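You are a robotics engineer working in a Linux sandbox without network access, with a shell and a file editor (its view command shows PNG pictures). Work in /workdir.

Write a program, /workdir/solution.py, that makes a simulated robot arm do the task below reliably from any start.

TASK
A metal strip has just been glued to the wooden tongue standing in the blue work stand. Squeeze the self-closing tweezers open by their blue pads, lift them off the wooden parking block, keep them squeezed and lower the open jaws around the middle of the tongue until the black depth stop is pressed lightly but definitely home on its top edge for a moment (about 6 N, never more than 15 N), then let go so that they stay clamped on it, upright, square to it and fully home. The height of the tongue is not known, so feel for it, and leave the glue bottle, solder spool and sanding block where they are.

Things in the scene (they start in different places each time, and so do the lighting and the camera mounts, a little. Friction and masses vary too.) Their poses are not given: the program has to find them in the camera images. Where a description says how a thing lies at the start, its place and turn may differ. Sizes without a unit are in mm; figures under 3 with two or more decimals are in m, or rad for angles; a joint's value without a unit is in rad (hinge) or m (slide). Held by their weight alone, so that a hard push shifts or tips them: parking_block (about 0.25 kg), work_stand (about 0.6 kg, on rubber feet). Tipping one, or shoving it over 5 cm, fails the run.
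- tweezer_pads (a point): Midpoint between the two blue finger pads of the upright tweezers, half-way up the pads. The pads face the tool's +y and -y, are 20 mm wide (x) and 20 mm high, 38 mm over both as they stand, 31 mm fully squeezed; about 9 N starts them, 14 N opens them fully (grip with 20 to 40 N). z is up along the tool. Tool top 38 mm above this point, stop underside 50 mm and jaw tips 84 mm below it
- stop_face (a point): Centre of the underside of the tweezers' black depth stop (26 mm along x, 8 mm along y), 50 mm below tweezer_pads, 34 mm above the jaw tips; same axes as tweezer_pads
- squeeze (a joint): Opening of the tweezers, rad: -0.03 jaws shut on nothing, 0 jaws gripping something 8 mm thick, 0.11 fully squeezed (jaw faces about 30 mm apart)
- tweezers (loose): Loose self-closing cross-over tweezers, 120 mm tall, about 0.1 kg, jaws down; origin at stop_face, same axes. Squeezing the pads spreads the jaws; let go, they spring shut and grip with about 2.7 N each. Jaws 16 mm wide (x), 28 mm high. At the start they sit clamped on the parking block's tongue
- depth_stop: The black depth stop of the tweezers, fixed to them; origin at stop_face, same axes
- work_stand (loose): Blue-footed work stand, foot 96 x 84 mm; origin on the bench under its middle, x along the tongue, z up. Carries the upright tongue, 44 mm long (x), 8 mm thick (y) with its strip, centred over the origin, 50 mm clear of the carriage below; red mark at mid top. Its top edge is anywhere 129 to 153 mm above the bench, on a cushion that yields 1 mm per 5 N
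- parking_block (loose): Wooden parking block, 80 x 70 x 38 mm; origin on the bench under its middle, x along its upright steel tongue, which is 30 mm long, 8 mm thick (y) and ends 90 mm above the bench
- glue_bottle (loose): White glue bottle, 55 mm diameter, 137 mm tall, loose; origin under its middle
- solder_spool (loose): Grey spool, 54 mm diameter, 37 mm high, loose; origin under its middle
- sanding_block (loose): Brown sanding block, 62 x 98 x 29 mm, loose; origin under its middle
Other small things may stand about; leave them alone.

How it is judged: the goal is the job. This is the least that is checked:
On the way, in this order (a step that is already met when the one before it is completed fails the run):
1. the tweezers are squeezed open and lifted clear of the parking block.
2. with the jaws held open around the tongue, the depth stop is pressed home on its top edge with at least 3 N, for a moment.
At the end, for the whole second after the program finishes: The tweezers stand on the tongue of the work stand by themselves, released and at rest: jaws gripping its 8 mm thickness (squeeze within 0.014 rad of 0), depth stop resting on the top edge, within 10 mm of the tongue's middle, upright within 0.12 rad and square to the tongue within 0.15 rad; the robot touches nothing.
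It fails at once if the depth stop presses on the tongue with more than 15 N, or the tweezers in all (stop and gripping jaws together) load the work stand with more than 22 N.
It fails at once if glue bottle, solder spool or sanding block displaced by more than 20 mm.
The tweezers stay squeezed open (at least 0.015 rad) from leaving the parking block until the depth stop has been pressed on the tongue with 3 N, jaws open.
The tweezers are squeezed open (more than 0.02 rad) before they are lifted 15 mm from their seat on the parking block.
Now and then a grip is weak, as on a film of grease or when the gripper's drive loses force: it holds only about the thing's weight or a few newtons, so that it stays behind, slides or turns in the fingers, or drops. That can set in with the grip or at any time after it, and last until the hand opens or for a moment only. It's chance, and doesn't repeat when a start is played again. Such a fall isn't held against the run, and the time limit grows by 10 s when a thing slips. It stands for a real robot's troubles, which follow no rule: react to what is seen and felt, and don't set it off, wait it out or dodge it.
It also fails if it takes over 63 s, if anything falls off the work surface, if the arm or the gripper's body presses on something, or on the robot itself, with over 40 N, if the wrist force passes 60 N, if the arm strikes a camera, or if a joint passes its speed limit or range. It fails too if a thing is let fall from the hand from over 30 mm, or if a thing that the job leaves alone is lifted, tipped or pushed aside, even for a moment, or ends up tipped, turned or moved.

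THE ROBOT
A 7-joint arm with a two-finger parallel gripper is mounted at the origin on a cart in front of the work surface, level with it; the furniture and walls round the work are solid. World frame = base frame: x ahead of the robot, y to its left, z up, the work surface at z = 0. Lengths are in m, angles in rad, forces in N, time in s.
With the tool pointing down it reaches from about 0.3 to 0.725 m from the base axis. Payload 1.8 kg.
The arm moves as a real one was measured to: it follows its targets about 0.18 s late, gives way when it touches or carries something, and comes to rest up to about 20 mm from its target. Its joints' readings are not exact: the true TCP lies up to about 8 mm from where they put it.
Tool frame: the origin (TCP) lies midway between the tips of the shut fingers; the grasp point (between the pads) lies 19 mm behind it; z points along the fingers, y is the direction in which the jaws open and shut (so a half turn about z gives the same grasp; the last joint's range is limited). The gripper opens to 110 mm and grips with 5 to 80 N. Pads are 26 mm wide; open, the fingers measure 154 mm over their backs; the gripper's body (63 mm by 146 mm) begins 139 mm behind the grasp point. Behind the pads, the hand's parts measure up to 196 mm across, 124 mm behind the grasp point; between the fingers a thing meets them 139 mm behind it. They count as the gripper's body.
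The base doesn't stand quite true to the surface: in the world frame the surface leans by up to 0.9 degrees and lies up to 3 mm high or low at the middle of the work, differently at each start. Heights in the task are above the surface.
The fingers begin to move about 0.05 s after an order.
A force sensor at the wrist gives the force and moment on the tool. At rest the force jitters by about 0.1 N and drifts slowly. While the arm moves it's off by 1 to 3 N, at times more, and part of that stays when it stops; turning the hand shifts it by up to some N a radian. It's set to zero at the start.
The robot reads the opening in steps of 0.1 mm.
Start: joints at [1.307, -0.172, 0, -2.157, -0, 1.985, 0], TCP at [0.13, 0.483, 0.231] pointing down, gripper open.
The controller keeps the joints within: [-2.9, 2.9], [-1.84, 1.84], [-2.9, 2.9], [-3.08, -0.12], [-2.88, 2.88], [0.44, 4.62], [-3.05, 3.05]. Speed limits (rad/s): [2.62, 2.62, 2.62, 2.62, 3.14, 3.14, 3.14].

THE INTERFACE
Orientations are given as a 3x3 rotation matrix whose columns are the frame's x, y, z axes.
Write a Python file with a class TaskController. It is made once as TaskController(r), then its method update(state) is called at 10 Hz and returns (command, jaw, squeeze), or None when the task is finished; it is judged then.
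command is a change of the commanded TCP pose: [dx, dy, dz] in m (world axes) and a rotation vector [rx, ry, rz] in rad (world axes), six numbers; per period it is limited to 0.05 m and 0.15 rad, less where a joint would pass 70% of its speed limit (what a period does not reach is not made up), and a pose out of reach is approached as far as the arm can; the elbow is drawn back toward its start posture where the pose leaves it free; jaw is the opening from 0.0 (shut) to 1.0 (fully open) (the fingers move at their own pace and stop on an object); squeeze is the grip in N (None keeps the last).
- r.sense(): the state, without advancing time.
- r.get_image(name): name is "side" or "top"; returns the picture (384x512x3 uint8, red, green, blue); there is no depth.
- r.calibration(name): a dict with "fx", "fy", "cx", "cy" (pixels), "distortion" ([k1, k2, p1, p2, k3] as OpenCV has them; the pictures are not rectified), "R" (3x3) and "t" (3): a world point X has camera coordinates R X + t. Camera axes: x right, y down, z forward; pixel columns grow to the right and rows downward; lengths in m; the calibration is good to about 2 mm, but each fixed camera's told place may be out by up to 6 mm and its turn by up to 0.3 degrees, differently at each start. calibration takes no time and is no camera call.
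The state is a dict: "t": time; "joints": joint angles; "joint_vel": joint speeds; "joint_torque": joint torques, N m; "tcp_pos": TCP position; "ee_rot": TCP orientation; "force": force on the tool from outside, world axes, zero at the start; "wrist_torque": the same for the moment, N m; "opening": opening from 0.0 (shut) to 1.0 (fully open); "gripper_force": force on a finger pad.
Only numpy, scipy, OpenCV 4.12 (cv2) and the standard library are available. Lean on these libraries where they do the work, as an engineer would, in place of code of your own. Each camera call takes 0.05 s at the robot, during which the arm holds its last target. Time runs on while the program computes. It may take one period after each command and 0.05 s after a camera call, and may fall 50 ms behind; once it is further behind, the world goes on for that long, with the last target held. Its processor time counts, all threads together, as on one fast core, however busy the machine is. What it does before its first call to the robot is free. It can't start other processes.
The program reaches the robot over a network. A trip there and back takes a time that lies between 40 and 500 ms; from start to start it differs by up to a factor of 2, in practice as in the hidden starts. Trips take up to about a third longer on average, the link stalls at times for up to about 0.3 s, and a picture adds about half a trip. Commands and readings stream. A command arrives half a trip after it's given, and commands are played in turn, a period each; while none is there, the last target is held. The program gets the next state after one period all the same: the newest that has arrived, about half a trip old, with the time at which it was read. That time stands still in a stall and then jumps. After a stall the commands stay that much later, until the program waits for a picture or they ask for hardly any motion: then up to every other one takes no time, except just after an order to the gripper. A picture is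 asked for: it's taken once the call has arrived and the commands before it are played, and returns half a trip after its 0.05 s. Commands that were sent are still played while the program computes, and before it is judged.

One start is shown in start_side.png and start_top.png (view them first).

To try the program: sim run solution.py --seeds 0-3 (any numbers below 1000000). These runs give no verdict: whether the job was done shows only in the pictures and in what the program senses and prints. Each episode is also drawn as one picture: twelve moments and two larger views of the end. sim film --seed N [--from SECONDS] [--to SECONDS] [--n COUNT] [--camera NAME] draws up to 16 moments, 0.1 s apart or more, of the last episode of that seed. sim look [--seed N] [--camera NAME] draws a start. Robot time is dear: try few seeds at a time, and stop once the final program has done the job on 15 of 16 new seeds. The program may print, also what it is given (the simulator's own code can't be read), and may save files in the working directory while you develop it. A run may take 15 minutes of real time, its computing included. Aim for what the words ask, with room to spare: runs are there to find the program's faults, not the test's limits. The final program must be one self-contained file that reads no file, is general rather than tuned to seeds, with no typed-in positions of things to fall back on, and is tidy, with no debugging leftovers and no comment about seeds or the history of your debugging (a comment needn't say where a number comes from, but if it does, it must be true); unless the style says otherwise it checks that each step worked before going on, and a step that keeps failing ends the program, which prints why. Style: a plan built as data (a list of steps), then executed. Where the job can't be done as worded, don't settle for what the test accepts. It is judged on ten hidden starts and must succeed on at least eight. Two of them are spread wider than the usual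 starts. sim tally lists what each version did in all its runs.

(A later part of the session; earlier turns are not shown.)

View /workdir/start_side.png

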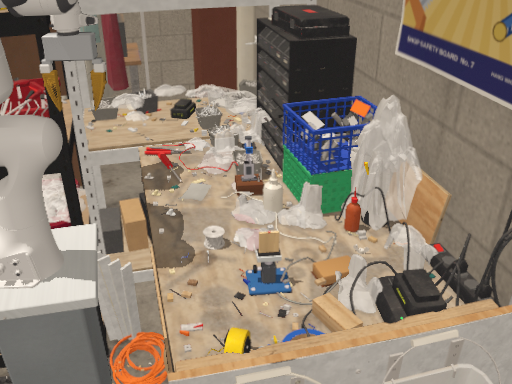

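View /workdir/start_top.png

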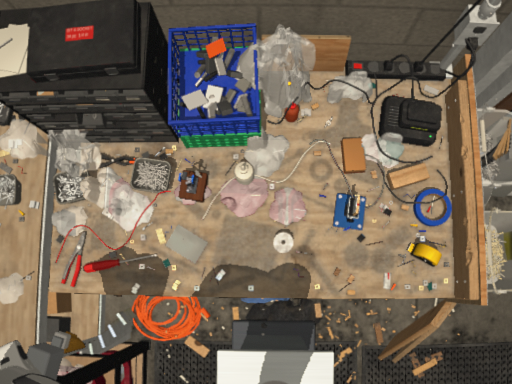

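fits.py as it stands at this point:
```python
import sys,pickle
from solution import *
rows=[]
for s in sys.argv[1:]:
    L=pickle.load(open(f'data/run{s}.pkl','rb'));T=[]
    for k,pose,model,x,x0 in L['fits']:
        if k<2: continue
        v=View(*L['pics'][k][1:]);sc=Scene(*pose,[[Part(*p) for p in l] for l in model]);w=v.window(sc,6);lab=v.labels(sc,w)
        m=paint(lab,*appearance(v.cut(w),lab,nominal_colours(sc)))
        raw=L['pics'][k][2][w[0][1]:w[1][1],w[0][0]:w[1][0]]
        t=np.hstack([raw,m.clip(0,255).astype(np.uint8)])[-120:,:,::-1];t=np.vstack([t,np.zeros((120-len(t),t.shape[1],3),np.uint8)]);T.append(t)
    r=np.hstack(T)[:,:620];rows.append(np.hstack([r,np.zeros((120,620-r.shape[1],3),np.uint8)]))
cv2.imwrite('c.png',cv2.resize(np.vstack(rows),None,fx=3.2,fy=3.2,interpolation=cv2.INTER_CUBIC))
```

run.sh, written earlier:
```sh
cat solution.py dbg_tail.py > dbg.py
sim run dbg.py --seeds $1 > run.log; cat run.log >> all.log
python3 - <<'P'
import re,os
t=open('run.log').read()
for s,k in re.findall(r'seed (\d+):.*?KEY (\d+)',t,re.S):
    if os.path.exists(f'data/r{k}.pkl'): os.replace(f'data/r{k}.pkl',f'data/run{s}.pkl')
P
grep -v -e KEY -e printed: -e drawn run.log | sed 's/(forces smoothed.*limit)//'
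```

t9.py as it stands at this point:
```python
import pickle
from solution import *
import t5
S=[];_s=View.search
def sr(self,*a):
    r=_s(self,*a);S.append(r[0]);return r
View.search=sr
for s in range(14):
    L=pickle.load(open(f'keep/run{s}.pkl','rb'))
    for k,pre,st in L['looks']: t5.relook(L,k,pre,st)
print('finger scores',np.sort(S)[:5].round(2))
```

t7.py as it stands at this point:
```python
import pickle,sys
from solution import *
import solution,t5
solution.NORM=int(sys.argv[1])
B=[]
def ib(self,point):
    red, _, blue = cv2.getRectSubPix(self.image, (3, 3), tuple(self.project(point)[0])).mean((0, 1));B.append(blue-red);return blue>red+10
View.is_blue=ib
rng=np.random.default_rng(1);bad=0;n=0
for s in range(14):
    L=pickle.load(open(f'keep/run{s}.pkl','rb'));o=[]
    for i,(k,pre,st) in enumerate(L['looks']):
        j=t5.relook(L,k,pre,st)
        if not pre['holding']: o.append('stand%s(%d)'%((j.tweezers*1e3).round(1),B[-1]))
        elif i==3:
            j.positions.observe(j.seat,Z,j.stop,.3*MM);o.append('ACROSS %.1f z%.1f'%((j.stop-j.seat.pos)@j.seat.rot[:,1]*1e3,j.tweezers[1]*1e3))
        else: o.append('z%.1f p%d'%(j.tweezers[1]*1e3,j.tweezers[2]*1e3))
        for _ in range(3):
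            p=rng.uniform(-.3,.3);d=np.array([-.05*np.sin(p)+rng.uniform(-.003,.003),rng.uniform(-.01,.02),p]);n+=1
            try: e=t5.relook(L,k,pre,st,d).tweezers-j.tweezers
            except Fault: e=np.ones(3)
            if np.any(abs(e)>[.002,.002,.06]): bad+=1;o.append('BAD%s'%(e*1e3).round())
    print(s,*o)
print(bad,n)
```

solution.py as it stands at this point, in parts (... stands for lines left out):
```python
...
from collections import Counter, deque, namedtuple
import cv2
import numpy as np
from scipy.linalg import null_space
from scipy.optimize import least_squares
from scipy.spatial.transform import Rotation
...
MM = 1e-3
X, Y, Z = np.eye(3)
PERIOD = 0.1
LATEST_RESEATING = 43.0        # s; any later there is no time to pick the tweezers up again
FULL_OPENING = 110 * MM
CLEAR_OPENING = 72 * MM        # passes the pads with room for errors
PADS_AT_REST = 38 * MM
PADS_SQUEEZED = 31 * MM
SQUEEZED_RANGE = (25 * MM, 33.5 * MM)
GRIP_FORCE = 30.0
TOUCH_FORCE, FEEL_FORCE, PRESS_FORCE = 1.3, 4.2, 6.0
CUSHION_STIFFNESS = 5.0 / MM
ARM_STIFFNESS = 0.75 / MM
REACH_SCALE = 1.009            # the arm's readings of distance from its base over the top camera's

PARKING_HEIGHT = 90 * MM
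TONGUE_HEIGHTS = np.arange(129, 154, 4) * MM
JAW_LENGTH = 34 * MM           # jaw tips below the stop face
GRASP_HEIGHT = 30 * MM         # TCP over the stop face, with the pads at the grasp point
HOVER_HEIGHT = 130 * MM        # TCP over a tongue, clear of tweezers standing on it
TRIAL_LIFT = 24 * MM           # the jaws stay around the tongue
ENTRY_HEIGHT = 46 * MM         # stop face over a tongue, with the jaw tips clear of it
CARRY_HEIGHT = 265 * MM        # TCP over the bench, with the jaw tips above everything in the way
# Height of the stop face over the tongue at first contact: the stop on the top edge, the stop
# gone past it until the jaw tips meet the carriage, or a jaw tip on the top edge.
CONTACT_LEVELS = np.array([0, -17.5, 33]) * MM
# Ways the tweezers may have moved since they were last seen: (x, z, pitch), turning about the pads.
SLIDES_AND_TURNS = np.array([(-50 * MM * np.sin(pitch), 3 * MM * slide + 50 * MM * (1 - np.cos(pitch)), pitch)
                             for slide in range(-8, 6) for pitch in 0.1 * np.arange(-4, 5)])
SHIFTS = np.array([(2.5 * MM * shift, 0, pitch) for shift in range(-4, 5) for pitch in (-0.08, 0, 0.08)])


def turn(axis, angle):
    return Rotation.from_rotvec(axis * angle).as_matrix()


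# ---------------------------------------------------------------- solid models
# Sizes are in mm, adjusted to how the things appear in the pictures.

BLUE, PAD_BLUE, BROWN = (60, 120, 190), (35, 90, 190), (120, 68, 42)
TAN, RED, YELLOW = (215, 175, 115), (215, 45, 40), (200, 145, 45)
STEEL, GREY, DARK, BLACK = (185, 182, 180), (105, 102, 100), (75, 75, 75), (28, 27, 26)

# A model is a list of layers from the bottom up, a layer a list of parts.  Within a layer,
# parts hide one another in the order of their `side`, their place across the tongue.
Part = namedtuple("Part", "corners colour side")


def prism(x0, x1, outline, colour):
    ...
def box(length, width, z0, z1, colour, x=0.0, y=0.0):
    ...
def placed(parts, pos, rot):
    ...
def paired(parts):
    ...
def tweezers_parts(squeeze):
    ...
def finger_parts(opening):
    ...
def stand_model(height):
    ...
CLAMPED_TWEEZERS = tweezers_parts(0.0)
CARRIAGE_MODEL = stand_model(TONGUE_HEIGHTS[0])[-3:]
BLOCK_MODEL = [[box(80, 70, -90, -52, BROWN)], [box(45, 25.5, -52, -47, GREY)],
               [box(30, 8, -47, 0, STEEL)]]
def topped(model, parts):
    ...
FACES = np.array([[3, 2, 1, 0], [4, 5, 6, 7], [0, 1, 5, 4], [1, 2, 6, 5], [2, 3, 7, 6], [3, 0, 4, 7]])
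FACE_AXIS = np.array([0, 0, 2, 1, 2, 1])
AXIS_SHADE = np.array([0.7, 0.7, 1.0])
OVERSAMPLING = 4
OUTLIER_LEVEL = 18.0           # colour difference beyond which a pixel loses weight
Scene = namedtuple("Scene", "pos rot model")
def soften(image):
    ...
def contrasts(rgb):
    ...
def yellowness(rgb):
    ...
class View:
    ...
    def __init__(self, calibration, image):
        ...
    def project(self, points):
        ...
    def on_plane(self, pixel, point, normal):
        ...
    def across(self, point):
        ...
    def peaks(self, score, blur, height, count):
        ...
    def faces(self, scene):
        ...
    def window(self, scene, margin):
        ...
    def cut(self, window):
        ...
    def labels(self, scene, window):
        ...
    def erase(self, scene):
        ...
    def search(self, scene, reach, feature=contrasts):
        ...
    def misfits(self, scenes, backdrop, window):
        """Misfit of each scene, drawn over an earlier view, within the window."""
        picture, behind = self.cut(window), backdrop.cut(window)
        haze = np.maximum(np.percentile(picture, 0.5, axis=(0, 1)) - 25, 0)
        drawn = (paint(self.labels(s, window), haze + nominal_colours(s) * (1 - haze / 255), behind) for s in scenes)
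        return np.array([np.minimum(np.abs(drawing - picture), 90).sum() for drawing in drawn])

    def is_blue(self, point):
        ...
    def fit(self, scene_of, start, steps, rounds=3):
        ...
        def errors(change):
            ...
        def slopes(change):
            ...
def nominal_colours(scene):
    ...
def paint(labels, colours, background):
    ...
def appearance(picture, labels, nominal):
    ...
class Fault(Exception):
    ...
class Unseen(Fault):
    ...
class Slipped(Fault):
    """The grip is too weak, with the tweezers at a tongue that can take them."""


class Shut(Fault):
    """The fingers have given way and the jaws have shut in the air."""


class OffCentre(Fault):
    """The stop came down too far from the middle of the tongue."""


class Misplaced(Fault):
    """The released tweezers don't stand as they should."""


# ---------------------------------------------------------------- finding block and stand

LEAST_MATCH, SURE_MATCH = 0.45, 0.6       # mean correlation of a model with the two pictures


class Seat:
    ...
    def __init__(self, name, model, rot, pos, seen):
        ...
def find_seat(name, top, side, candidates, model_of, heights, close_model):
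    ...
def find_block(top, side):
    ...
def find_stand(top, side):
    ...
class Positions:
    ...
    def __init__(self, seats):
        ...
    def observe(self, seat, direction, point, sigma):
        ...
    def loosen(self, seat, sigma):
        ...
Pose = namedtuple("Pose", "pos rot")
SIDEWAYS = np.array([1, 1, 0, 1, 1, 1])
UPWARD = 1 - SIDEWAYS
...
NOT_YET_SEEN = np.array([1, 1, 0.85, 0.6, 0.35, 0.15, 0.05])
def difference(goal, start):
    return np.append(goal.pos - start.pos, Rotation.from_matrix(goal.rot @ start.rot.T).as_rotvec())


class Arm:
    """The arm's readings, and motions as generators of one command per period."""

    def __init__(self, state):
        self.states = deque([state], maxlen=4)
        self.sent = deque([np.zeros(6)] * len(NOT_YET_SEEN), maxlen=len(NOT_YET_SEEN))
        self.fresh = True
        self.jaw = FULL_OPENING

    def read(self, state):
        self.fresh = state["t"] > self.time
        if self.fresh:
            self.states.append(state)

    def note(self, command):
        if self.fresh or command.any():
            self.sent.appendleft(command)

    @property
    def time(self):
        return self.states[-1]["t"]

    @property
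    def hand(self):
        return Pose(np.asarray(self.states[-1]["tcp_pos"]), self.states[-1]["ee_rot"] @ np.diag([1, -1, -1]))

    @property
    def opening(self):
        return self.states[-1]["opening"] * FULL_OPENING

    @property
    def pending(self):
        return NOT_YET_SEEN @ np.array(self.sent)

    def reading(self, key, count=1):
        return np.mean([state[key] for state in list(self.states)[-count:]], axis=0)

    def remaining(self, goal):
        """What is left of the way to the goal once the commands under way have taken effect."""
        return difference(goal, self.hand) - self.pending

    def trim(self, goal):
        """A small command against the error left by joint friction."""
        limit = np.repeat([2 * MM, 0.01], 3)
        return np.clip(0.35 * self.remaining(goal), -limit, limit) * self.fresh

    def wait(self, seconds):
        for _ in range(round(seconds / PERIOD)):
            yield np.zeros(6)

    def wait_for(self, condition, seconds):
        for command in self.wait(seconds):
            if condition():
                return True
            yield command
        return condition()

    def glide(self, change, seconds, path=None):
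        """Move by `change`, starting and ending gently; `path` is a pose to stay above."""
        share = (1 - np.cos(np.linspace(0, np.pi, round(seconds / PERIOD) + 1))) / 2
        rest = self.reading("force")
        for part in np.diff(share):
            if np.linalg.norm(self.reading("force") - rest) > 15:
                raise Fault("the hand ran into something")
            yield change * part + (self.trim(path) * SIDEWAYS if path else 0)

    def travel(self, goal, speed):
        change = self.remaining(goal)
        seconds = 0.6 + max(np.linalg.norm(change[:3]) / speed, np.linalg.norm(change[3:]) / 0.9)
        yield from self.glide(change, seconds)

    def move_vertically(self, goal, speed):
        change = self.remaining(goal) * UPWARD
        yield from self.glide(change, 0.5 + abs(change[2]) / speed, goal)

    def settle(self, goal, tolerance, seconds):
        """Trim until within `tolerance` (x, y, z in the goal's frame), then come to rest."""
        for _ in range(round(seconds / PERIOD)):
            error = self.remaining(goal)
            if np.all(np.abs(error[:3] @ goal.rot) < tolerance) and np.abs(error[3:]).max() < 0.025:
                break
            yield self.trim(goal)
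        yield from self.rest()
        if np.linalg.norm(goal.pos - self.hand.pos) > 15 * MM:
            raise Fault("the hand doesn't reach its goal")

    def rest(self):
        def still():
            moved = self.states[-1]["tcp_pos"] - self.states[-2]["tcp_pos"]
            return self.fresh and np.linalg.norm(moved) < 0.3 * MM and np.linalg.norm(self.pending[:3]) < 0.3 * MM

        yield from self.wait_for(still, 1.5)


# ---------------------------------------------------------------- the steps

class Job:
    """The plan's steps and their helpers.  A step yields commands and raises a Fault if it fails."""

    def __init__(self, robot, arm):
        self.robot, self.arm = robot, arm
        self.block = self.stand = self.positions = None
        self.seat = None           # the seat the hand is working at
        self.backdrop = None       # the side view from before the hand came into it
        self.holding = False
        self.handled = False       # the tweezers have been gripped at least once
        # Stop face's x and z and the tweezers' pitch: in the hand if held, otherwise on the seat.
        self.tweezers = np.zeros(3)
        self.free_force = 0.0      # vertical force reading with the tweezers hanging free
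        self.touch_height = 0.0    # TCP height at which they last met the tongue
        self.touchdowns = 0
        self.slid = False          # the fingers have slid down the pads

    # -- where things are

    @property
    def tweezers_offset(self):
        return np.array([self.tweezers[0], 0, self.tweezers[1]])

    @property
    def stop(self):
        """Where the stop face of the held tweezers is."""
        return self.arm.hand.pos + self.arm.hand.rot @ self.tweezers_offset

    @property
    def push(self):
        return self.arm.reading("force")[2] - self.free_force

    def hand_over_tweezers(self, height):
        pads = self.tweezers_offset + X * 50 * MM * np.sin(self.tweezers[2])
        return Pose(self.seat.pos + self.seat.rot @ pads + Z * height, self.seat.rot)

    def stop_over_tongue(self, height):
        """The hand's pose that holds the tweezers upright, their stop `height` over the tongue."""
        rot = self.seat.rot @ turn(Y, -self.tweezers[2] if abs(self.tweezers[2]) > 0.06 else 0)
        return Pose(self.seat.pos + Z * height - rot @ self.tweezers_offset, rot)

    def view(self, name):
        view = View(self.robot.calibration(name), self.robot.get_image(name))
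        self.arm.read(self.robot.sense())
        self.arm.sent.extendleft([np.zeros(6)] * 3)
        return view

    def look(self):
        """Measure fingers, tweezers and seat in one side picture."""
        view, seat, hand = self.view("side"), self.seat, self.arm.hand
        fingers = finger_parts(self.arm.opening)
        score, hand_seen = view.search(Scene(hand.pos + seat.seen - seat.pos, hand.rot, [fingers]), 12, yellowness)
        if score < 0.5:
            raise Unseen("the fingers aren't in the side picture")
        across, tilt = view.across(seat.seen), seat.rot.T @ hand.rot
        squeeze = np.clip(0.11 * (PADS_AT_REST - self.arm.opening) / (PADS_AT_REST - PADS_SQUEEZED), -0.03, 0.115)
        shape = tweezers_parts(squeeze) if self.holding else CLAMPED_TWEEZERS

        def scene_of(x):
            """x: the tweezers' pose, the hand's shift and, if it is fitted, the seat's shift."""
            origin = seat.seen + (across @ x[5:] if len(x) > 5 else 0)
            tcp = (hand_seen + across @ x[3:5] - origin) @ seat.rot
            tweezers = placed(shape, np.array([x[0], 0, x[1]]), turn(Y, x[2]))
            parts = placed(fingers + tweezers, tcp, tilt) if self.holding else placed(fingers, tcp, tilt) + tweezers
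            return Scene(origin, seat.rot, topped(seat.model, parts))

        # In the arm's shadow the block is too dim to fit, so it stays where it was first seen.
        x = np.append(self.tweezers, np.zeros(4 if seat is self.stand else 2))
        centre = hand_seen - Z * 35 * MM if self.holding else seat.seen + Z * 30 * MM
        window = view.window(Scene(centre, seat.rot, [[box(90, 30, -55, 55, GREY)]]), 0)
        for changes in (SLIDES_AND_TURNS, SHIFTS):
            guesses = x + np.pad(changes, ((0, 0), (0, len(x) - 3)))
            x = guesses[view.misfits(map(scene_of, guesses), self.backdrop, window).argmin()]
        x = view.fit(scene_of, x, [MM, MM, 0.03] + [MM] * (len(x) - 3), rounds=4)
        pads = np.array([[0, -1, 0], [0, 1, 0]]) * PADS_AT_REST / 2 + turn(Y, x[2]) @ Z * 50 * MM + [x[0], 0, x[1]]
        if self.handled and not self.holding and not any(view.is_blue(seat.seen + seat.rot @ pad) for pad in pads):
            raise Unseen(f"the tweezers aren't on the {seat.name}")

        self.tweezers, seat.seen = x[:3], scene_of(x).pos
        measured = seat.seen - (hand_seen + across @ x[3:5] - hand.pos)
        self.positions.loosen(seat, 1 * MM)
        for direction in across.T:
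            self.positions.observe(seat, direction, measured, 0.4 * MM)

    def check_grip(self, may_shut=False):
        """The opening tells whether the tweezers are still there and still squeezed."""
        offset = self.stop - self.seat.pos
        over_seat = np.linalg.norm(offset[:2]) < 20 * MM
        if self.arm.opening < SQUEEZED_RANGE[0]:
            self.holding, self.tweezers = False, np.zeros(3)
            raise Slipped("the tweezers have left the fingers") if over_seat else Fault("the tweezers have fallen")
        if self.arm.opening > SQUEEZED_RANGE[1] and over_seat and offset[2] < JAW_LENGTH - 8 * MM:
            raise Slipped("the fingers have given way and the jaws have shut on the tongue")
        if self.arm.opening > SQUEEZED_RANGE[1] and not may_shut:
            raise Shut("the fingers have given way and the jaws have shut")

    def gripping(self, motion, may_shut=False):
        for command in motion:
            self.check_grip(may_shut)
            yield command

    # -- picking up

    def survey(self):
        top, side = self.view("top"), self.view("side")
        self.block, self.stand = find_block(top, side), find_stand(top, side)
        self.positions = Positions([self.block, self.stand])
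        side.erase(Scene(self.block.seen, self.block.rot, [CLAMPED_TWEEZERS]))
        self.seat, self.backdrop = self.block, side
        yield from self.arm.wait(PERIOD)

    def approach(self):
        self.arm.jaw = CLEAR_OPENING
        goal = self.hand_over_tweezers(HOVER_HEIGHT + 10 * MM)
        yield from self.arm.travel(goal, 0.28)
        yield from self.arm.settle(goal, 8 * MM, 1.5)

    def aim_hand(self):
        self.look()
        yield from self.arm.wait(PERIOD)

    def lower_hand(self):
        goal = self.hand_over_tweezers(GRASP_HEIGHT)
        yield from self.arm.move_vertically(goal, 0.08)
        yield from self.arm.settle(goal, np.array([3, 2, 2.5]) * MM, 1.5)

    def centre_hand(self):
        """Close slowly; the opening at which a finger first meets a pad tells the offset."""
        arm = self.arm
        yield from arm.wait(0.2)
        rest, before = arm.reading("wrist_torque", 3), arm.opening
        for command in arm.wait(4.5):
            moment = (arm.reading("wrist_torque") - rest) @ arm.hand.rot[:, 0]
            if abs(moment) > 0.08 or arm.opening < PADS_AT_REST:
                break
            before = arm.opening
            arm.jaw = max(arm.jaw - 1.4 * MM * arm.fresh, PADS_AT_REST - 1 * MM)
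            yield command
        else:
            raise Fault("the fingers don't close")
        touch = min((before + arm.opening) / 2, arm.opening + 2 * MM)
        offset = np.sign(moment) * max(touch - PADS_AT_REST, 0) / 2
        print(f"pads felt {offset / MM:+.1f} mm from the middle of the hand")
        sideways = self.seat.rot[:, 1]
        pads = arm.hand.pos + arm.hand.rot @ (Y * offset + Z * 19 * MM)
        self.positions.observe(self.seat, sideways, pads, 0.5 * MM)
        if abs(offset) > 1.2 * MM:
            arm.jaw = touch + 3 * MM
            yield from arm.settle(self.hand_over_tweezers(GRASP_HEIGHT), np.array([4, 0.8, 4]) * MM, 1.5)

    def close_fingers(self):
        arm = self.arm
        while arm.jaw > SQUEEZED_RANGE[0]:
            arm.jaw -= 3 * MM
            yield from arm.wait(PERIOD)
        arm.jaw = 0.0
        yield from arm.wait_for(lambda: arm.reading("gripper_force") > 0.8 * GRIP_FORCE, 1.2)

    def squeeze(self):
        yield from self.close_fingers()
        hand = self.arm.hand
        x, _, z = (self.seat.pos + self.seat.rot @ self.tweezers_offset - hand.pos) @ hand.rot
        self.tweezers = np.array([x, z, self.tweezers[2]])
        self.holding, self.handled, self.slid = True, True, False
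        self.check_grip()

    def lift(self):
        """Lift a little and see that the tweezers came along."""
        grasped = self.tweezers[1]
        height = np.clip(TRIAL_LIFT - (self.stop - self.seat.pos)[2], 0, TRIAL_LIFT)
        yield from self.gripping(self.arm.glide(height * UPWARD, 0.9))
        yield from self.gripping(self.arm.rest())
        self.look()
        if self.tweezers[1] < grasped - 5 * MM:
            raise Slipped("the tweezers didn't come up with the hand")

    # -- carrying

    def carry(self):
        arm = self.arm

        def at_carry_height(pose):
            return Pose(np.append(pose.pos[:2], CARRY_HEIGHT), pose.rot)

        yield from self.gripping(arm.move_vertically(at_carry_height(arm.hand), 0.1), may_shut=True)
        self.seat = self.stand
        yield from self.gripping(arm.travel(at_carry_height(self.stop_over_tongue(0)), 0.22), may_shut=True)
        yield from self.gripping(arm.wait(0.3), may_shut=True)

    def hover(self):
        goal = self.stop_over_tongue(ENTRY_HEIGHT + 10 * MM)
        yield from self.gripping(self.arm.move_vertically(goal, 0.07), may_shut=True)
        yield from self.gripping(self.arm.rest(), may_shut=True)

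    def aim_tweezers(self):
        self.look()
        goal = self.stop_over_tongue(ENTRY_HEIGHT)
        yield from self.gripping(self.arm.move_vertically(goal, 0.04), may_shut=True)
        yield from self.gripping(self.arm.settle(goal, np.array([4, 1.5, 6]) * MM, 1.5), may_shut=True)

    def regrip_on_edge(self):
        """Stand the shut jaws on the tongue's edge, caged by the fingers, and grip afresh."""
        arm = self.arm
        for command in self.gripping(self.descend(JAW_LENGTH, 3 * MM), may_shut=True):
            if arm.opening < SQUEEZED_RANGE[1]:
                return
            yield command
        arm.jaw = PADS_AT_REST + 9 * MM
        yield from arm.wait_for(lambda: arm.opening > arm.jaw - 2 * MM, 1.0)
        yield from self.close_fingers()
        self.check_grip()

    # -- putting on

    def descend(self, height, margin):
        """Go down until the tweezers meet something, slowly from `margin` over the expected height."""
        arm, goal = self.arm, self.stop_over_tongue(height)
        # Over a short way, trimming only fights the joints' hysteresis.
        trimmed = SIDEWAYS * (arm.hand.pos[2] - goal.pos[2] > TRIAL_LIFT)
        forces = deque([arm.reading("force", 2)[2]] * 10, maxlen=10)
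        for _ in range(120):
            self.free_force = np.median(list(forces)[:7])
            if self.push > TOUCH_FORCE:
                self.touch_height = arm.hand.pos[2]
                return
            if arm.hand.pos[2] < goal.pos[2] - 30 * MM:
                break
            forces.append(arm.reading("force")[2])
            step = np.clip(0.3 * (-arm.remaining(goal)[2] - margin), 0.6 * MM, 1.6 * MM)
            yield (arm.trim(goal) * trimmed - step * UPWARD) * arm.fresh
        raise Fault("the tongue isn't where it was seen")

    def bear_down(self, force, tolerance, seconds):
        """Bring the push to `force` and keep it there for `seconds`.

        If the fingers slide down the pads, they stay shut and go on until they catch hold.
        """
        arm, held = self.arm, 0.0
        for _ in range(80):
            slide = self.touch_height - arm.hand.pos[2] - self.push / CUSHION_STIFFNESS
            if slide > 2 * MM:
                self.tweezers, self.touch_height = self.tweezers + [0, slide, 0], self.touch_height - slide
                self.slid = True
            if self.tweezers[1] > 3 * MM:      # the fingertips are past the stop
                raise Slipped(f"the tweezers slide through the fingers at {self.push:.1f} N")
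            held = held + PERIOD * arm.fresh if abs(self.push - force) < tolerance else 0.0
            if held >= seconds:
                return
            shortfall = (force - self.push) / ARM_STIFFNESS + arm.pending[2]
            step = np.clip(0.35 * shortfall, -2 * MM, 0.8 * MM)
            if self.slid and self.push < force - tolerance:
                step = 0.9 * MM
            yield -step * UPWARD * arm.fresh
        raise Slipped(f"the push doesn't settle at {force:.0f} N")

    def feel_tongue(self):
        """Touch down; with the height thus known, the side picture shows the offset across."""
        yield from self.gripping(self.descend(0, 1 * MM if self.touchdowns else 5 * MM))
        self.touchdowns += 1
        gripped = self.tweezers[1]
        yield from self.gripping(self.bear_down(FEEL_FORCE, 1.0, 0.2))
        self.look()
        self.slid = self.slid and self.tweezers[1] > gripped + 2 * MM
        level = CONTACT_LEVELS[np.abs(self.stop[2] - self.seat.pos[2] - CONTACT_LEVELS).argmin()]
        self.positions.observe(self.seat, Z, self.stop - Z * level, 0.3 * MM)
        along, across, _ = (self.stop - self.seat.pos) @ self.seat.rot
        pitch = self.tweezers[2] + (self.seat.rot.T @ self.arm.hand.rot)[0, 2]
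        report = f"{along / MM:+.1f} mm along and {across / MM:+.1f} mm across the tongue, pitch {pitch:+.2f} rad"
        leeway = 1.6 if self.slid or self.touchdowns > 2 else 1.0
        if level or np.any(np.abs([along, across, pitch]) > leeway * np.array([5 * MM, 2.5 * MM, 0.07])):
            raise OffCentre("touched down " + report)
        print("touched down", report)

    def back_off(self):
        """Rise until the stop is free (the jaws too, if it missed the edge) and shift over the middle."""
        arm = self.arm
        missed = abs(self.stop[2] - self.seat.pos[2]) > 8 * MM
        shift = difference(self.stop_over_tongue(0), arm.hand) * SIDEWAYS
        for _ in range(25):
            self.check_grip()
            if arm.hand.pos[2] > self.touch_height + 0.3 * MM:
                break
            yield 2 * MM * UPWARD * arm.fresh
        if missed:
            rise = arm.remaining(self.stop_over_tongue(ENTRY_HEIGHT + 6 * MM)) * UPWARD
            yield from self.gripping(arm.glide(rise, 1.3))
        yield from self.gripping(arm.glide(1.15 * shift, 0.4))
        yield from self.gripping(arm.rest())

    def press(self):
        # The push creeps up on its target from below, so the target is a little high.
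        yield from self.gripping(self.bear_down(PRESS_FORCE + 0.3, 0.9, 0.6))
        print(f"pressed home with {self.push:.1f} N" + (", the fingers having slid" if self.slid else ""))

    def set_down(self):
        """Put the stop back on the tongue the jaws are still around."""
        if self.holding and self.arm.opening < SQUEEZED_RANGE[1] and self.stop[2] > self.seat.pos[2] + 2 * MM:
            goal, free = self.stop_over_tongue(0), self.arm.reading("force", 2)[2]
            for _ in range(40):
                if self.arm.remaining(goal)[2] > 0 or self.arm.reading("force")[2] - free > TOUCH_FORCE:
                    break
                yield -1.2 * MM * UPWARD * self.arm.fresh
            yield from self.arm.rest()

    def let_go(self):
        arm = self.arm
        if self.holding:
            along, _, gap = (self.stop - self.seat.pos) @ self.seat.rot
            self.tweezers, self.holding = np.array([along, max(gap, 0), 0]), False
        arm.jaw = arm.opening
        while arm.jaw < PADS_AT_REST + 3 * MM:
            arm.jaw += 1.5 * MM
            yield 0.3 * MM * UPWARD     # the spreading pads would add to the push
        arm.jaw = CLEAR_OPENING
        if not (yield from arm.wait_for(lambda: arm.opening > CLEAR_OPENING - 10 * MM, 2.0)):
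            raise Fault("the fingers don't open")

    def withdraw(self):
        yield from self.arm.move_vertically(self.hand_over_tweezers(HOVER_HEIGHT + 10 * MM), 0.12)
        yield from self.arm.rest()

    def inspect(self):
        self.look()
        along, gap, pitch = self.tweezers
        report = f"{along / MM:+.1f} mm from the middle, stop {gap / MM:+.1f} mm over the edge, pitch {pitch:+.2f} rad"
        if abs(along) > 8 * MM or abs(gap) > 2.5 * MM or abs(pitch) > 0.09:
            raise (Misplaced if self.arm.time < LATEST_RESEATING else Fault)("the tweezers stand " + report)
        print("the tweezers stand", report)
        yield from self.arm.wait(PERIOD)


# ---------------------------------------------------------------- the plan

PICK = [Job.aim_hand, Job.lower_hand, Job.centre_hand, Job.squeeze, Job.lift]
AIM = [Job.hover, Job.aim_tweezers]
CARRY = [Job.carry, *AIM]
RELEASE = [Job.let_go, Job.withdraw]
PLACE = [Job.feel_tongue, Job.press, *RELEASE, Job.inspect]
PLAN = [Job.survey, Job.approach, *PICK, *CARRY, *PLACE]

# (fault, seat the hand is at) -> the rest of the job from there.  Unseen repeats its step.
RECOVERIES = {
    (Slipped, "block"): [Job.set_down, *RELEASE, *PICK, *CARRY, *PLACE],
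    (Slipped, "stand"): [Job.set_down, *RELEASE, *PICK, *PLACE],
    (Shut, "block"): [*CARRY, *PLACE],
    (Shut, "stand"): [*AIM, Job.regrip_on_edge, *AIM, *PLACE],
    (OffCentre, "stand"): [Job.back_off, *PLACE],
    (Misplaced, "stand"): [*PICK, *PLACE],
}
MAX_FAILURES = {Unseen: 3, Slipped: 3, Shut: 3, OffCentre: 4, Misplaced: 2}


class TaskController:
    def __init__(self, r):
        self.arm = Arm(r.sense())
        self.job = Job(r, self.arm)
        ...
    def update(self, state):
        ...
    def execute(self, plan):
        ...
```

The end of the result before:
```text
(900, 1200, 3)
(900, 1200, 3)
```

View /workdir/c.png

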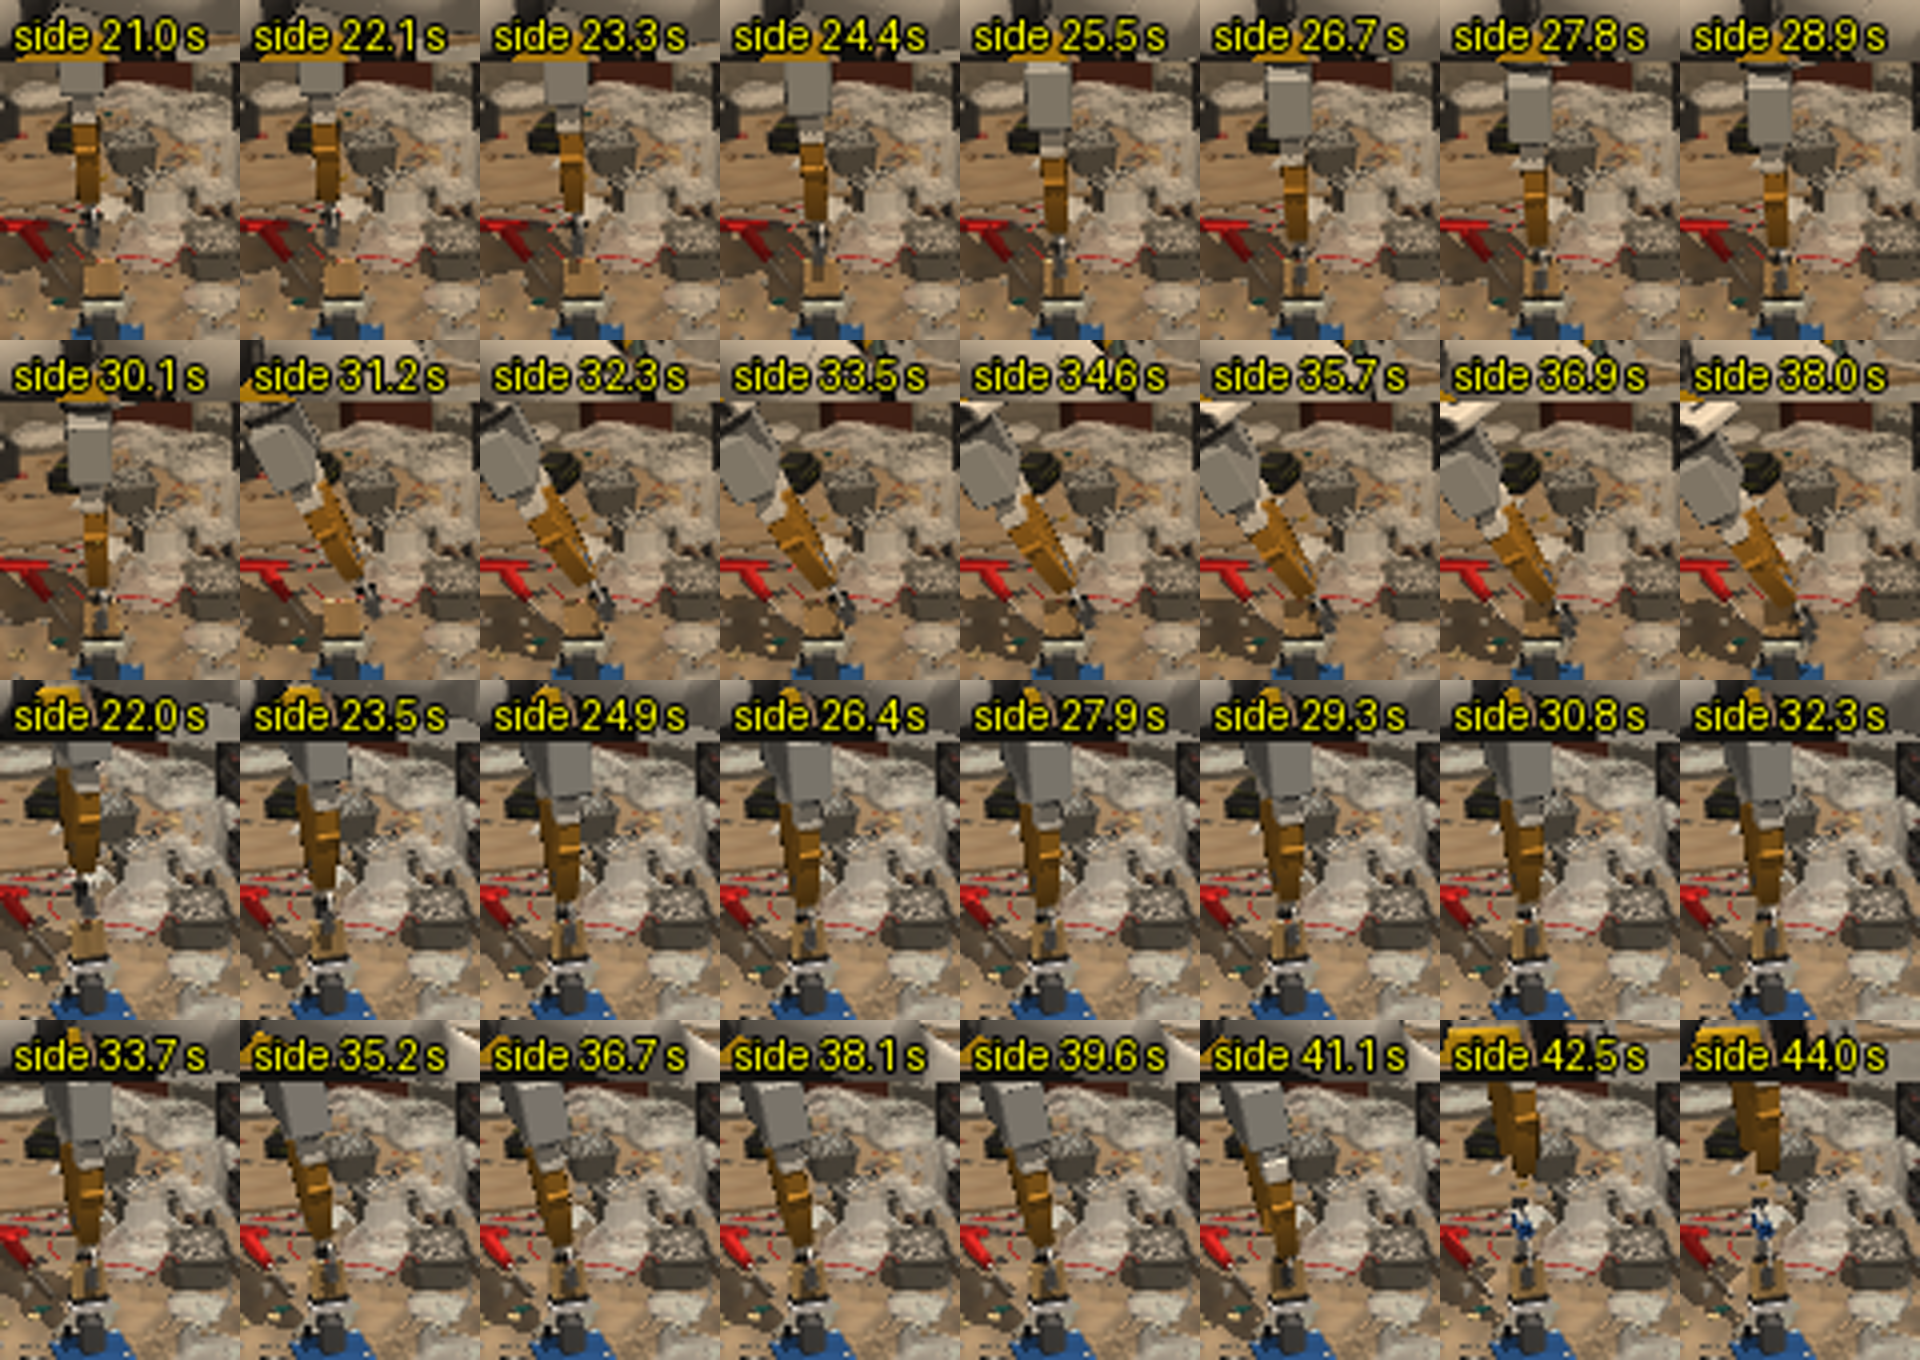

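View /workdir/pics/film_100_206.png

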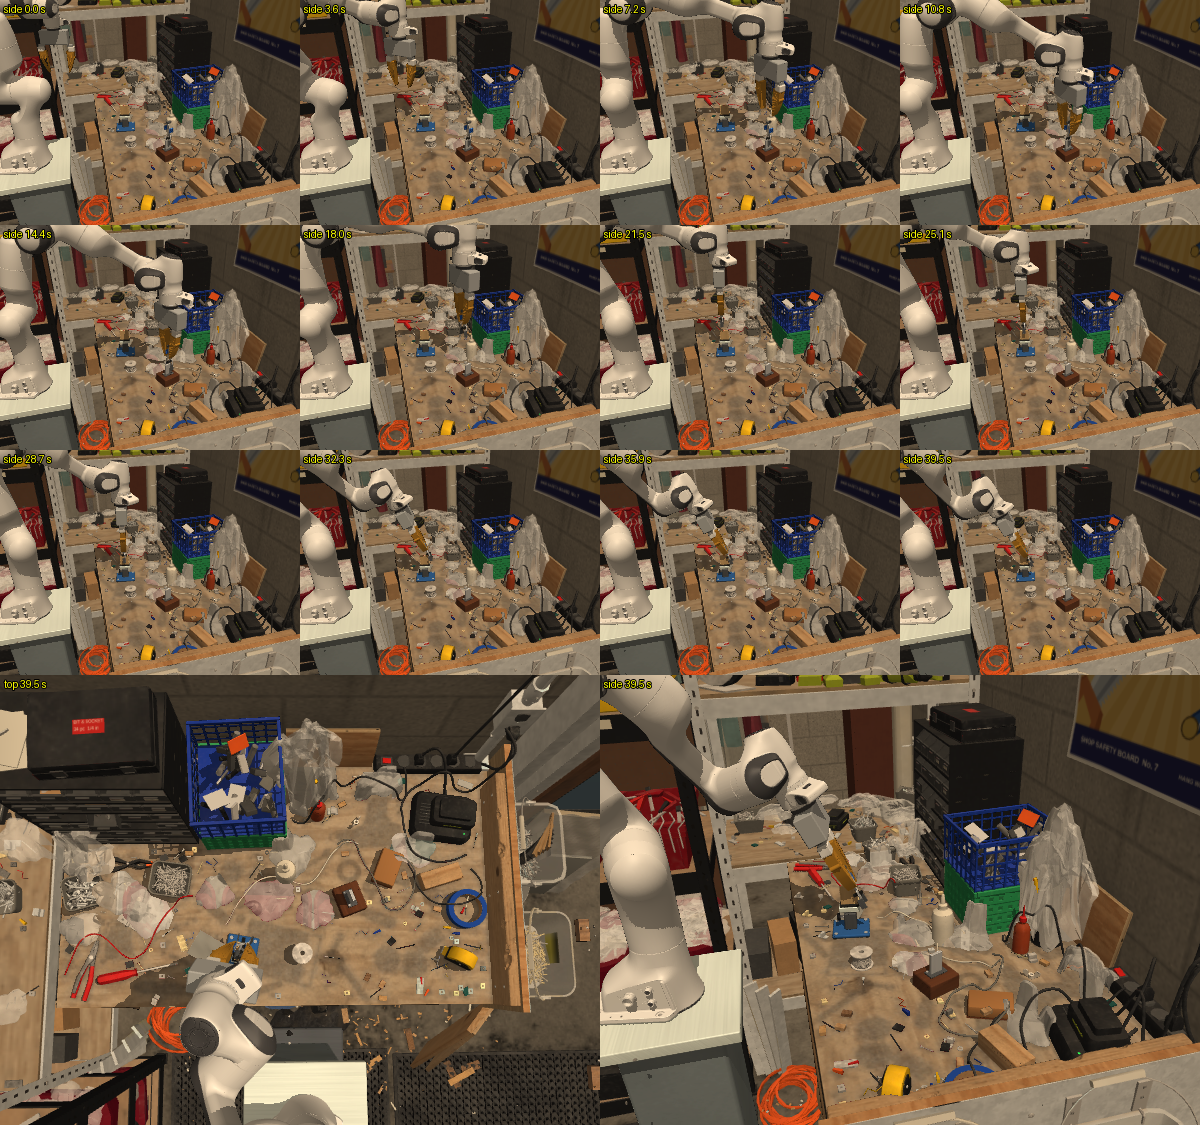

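```bash
cd /workdir; bash run.sh 206-207 | grep -v survey; cp data/run20[67].pkl keep/; for s in 0 1 2 3 4 5 6; do cp data/run$s.pkl keep/run30$s.pkl; done; python3 fits.py 206 207
```

View /workdir/c.png

```text
seed 206: ran (38.84 s, 1.48 s of it while the program computed)
  peaks : {'wrist_N': 3.43, 'joint_speed': 0.48}
    block at (0.572, -0.122), 90 mm high, turned 0.37 rad, match 0.80
    stand at (0.429, 0.165), 133 mm high, turned -0.17 rad, match 0.72
       look t=6.0 tw [  2.2   0.2 -18.1] moved [  2.2   0.2 -18.1] dpos [ 1.6 -0.8 -0.7] dseen [0. 0. 0.] cpu 0.18
    pads felt -5.5 mm from the middle of the hand
       look t=14.8 tw [  0.3 -30.3  -3.9] moved [-0.9 -0.9 14.1] dpos [0.6 0.  0.2] dseen [0. 0. 0.] cpu 0.28
       look t=21.3 tw [ -0.7 -30.1   0.7] moved [-1.   0.2  4.7] dpos [ 1.8 -0.2 -1.1] dseen [-0.1 -0.1 -0.3] cpu 0.17
       look t=28.8 tw [-24.1 -25.8 505.2] moved [-23.4   4.3 504.5] dpos [ 0.6 -0.1 -0.1] dseen [ 0.1 -0.   0. ] cpu 0.18
    28.8 s, recovering from feel_tongue: touched down -23.7 mm along and +2.3 mm across the tongue, pitch +0.50 rad
    37.4 s, giving up at feel_tongue: the tongue isn't where it was seen
seed 207: ran (38.74 s, 1.6 s of it while the program computed)
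  peaks : {'wrist_N': 6.28, 'joint_speed': 0.26}
    block at (0.431, -0.110), 90 mm high, turned -0.21 rad, match 0.67
    stand at (0.428, 0.164), 143 mm high, turned 0.08 rad, match 0.69
       look t=5.5 tw [ 0.3 -1.3 17. ] moved [ 0.3 -1.3 17. ] dpos [8.1 1.6 5.5] dseen [0. 0. 0.] cpu 0.26
    pads felt -2.9 mm from the middle of the hand
       look t=13.8 tw [ -0.5 -30.1  58.1] moved [-1.   0.1 41.2] dpos [ 0.5 -0.2 -0.1] dseen [0. 0. 0.] cpu 0.20
       look t=19.6 tw [  0.3 -29.7  31.3] moved [  0.8   0.4 -26.9] dpos [1.8 0.3 3.1] dseen [ 0.5 -0.   0.1] cpu 0.25
       look t=26.9 tw [ -0.1 -30.2  99.7] moved [-0.4 -0.5 68.4] dpos [ 0.3 -0.1 -0.2] dseen [-0.   0.   0.1] cpu 0.20
    26.9 s, recovering from feel_tongue: touched down -0.8 mm along and -2.8 mm across the tongue, pitch +0.10 rad
       look t=31.9 tw [ -0.6 -30.   85.1] moved [ -0.5   0.2 -14.6] dpos [0.  0.3 0.4] dseen [-0.   0.   0.1] cpu 0.21
    touched down +0.8 mm along and +0.4 mm across the tongue, pitch -0.03 rad
    pressed home with 5.7 N
       look t=37.1 tw [  1.3  -1.6 -10.3] moved [ -0.1  -1.6 -10.3] dpos [-1.2  0.3  0.2] dseen [0. 0. 0.] cpu 0.24
    the tweezers stand +1.3 mm from the middle, stop -1.6 mm over the edge, pitch -0.01 rad
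    done after 37.4 s
2 run
```

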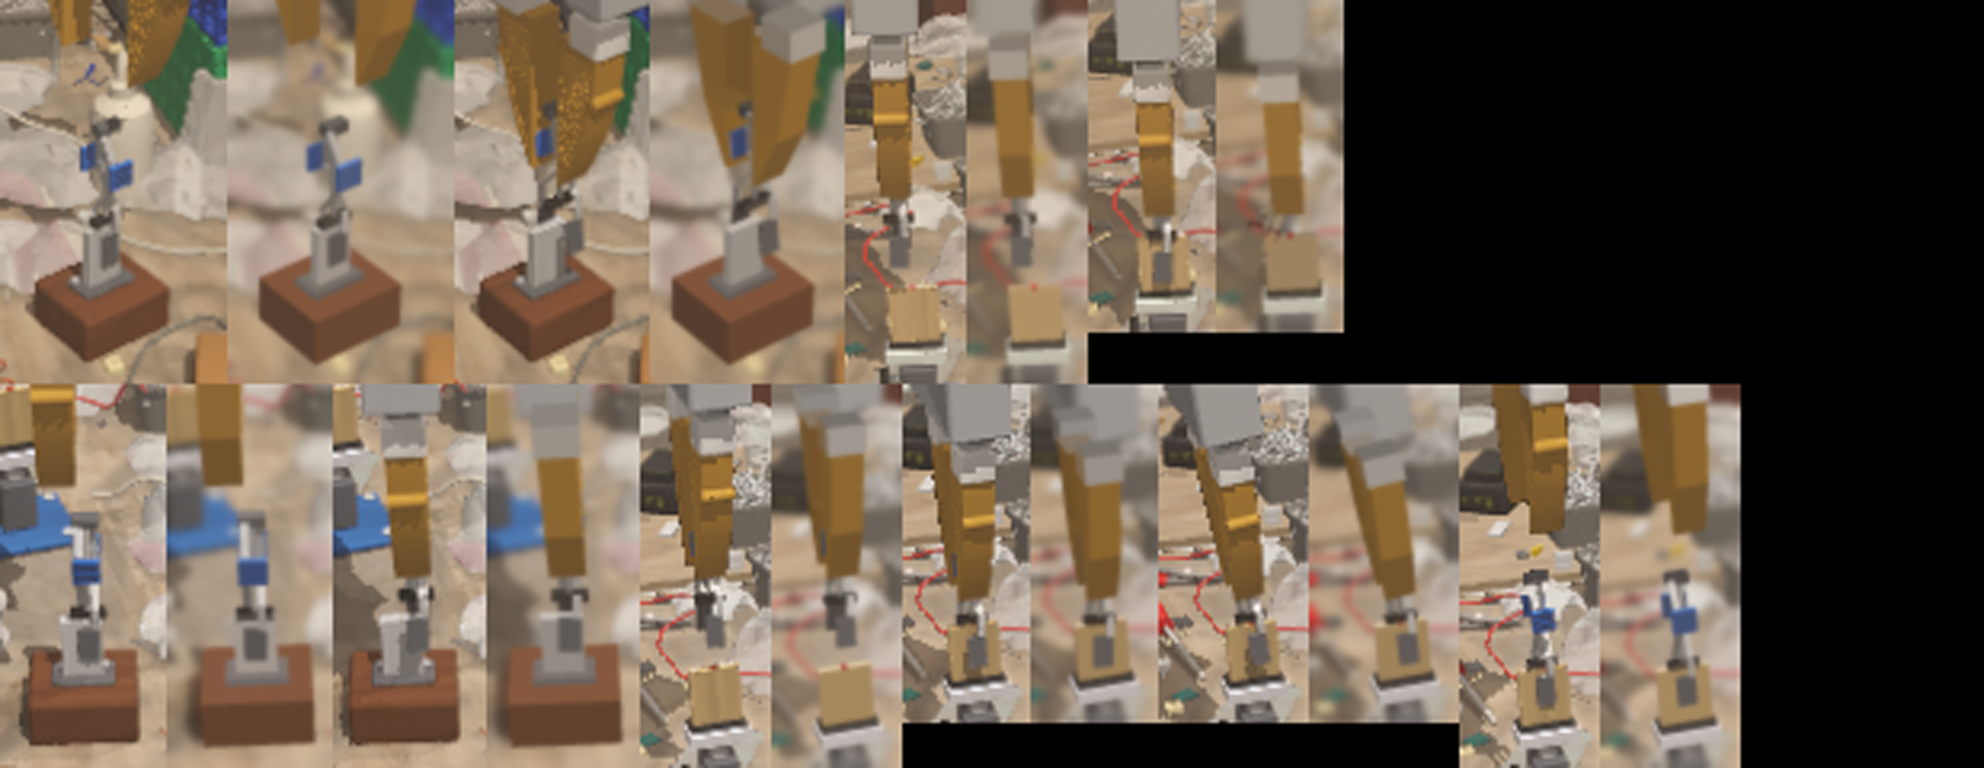

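```bash
cd /workdir; cat > t10.py <<'E'
import pickle,glob,sys
from solution import *
import solution,t5
# record label maps of the first sweep (prior = the recorded one), then score variants
REC=[];_m=View.misfits
class Stop(Exception): pass
def m(s,sc,b,w):
    sc=list(sc);REC.append((s.cut(w).copy(),b.cut(w).copy(),[s.labels(x,w) for x in sc],nominal_colours(sc[0])));raise Stop
View.misfits=m
names=[]
for s in [*range(14),206,207,301,303,304,305,306]:
    L=pickle.load(open(f'keep/run{s}.pkl','rb'))
    for i,(k,pre,st) in enumerate(L['looks']):
        if abs(pre['tw'][2])>.06: continue
        try: t5.relook(L,k,pre,st)
        except Stop: names.append((s,i))
near=(np.abs(SLIDES_AND_TURNS[:,2])<.15)&(np.abs(SLIDES_AND_TURNS[:,1])<.004)
far=(np.abs(SLIDES_AND_TURNS[:,2])>.25)|(np.abs(SLIDES_AND_TURNS[:,1])>.008)
for jaw in (52,75):
 for shadow in (0,1):
  for lw in (None,.3,.15):
    out=[]
    for pic,beh,labs,nom in REC:
        nom=nom.copy()
        dk=np.all(np.abs(nom-52.5)<1,1);nom[dk]=jaw
        if shadow:
            r=np.clip((pic.sum(2)+10)/(beh.sum(2)+10),.3,1.1).astype(np.float32)
            r=cv2.morphologyEx(cv2.blur(r,(3,3)),cv2.MORPH_CLOSE,np.ones((13,13)));beh=beh*r[...,None]
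        haze=np.maximum(np.percentile(pic,.5,axis=(0,1))-25,0);col=haze+nom*(1-haze/255)
        f=(lambda d:np.minimum(abs(d),90).sum()) if lw is None else (lambda d:np.minimum(abs(cv2.transform(d,np.array([[lw]*3,[1,-1,0],[0,1,-1]]))),70).sum())
        c=np.array([f(paint(l,col,beh)-pic) for l in labs]);out.append((c[far].min()-c[near].min())/100)
    out=np.array(out);o=np.argsort(out)[:5]
    print(jaw,shadow,lw,'median %.0f'%np.median(out),[(names[i],int(out[i])) for i in o],flush=True)
E
OMP_NUM_THREADS=1 python3 t10.py
```

```text
52 0 None median 156 [((301, 1), -147), ((206, 3), -18), ((10, 1), 13), ((306, 2), 27), ((306, 1), 52)]
52 0 0.3 median 68 [((301, 1), -43), ((306, 2), 5), ((306, 1), 16), ((12, 1), 20), ((10, 2), 20)]
52 0 0.15 median 48 [((301, 1), -22), ((306, 2), 1), ((306, 1), 7), ((12, 1), 11), ((10, 2), 12)]
52 1 None median 159 [((301, 1), -146), ((306, 2), 28), ((10, 1), 32), ((306, 1), 46), ((10, 2), 54)]
52 1 0.3 median 67 [((301, 1), -42), ((306, 2), 6), ((306, 1), 14), ((10, 2), 19), ((12, 1), 20)]
52 1 0.15 median 48 [((301, 1), -22), ((306, 2), 1), ((306, 1), 6), ((12, 1), 11), ((10, 2), 11)]
75 0 None median 141 [((301, 1), -137), ((206, 3), -17), ((10, 1), 22), ((306, 2), 26), ((306, 1), 42)]
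75 0 0.3 median 59 [((301, 1), -39), ((306, 2), 4), ((306, 1), 12), ((12, 1), 18), ((10, 2), 19)]
75 0 0.15 median 46 [((301, 1), -22), ((306, 2), 0), ((306, 1), 5), ((12, 1), 10), ((10, 2), 11)]
75 1 None median 142 [((301, 1), -136), ((306, 2), 28), ((306, 1), 36), ((10, 1), 37), ((306, 3), 44)]
75 1 0.3 median 61 [((301, 1), -38), ((306, 2), 4), ((306, 1), 10), ((10, 2), 17), ((12, 1), 18)]
75 1 0.15 median 46 [((301, 1), -21), ((306, 2), 0), ((306, 1), 4), ((12, 1), 10), ((10, 2), 10)]
```

```bash
cd /workdir; python3 - <<'E'
s=open('solution.py').read()
def rep(a,b):
    global s
    assert s.count(a)==1,(a,s.count(a)); s=s.replace(a,b)
rep('''        haze = np.maximum(''','''        # Broad darkening since the earlier view is the arm's shadow.
        light = cv2.blur(np.clip((picture.sum(2) + 10) / (behind.sum(2) + 10), 0.3, 1.1), (3, 3))
        behind = behind * cv2.morphologyEx(light, cv2.MORPH_CLOSE, np.ones((13, 13)))[..., None]
        haze = np.maximum(''')
rep("(75, 75, 75)","(82, 82, 82)")
rep('''            x = guesses[view.misfits(map(scene_of, guesses), self.backdrop, window).argmin()]''','''            doubt = SLIP_DOUBT * np.minimum(np.linalg.norm(changes, axis=1) / 0.3 + np.abs(changes[:, 1]) / (9 * MM), 1)
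            x = guesses[(view.misfits(map(scene_of, guesses), self.backdrop, window) + doubt).argmin()]''')
rep("np.linalg.norm(changes, axis=1) / 0.3 + np.abs(changes[:, 1]) / (9 * MM), 1)","np.abs(changes) @ [0, 1 / (9 * MM), 1 / 0.3], 1)")
rep("for pitch in (-0.08, 0, 0.08)])\n","for pitch in (-0.08, 0, 0.08)])\nSLIP_DOUBT = 1500.0            # by how much a large move must explain the picture better\n")
rep("JAW_LENGTH = ","SELF_RIGHTING = 0.15           # rad; a smaller pitch is left to the flat stop to put right\nJAW_LENGTH = ")
rep("abs(self.tweezers[2]) > 0.06","abs(self.tweezers[2]) > SELF_RIGHTING")
rep('''class OffCentre(Fault):
    """The stop came down too far from the middle of the tongue."""
''','''class OffCentre(Fault):
    """The stop came down on the tongue, but not near enough to its middle."""


class Missed(Fault):
    """The stop came down beside the tongue, far from its middle or tilted."""
''')
a=s.index("        leeway = 1.6");b=s.index("    def press(self)")
s=s[:a]+'''        if level or abs(along) > 12 * MM or abs(pitch) > SELF_RIGHTING:
            raise Missed("came down " + report + (", not on the stop" if level else ""))
        leeway = 1.6 if self.slid or self.touchdowns > 2 else 1.0
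        if abs(along) > leeway * 5 * MM or abs(across) > leeway * 2.5 * MM:
            raise OffCentre("touched down " + report)
        print("touched down", report)

    def back_off(self):
        """Rise until the stop is just free, and shift it over the middle of the tongue."""
        arm = self.arm
        shift = np.append(self.seat.pos - self.stop, np.zeros(3)) * SIDEWAYS
        for _ in range(25):
            self.check_grip()
            if arm.hand.pos[2] > self.touch_height + 0.3 * MM:
                break
            yield 2 * MM * UPWARD * arm.fresh
        yield from self.gripping(arm.glide(1.15 * shift, 0.4))     # friction swallows some of it
        yield from self.gripping(arm.rest())

    def lift_out(self):
        """Rise straight up until the jaws are clear of the tongue."""
        rise = self.seat.pos[2] + ENTRY_HEIGHT + 18 * MM - self.stop[2]
        yield from self.gripping(self.arm.glide(rise * UPWARD, 1.5), may_shut=True)
        yield from self.gripping(self.arm.rest(), may_shut=True)

'''+s[b:]
rep('''        self.look()
        goal = self.stop_over_tongue(ENTRY_HEIGHT)
''','''        self.look()
        above = self.stop_over_tongue(ENTRY_HEIGHT + 10 * MM)
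        if np.linalg.norm(self.arm.remaining(above)[3:]) > 0.1:
            yield from self.gripping(self.arm.travel(above, 0.04), may_shut=True)
        goal = self.stop_over_tongue(ENTRY_HEIGHT)
''')
rep('''    (Shut, "stand"): [*AIM, Job.regrip''','''    (Shut, "stand"): [Job.lift_out, Job.aim_tweezers, Job.regrip''')
rep('''    (Misplaced, "stand")''','''    (Missed, "stand"): [Job.lift_out, Job.aim_tweezers, *PLACE],
    (Misplaced, "stand")''')
rep("OffCentre: 4, ","OffCentre: 4, Missed: 3, ")
rep("abs(gap) > 2.5 * MM or","not -4 * MM < gap < 2.5 * MM or")
rep("self.descend(0, 1 * MM if self.touchdowns else 5 * MM)","self.descend(0, 1.5 * MM if self.touchdowns else 5 * MM)")
open('solution.py','w').write(s)
t=open('t7.py').read()
t=t.replace("solution.NORM=int(sys.argv[1])\n","").replace("for s in range(14):","for s in map(int,sys.argv[1:]):").replace("        j=t5.relook(L,k,pre,st)\n","        if abs(pre['tw'][2])>.06: continue\n        j=t5.relook(L,k,pre,st)\n").replace("'ACROSS %.1f z%.1f'%(","'p%d ACROSS %.1f z%.1f'%(j.tweezers[2]*1e3,")
open('t7.py','w').write(t)
E
export OMP_NUM_THREADS=1; python3 t7.py 0 1 2 3 4 >a.txt & python3 t7.py 5 6 7 8 9 >b.txt & python3 t7.py 10 11 12 13 >c.txt & python3 t7.py 206 207 301 303 306 >d.txt; wait; cat a.txt b.txt c.txt d.txt; awk 'length>120{print FILENAME": "FNR}' solution.py
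```

```text
Traceback (most recent call last):
  File "/workdir/t7.py", line 14, in <module>
    if not pre['holding']: o.append('stand%s(%d)'%((j.tweezers*1e3).round(1),B[-1]))
                                                                             ~^^^^
IndexError: list index out of range
Traceback (most recent call last):
  File "/workdir/t7.py", line 14, in <module>
    if not pre['holding']: o.append('stand%s(%d)'%((j.tweezers*1e3).round(1),B[-1]))
                                                                             ~^^^^
IndexError: list index out of range
Traceback (most recent call last):
  File "/workdir/t7.py", line 14, in <module>
    if not pre['holding']: o.append('stand%s(%d)'%((j.tweezers*1e3).round(1),B[-1]))
                                                                             ~^^^^
IndexError: list index out of range
Traceback (most recent call last):
  File "/workdir/t7.py", line 14, in <module>
    if not pre['holding']: o.append('stand%s(%d)'%((j.tweezers*1e3).round(1),B[-1]))
                                                                             ~^^^^
IndexError: list index out of range
```

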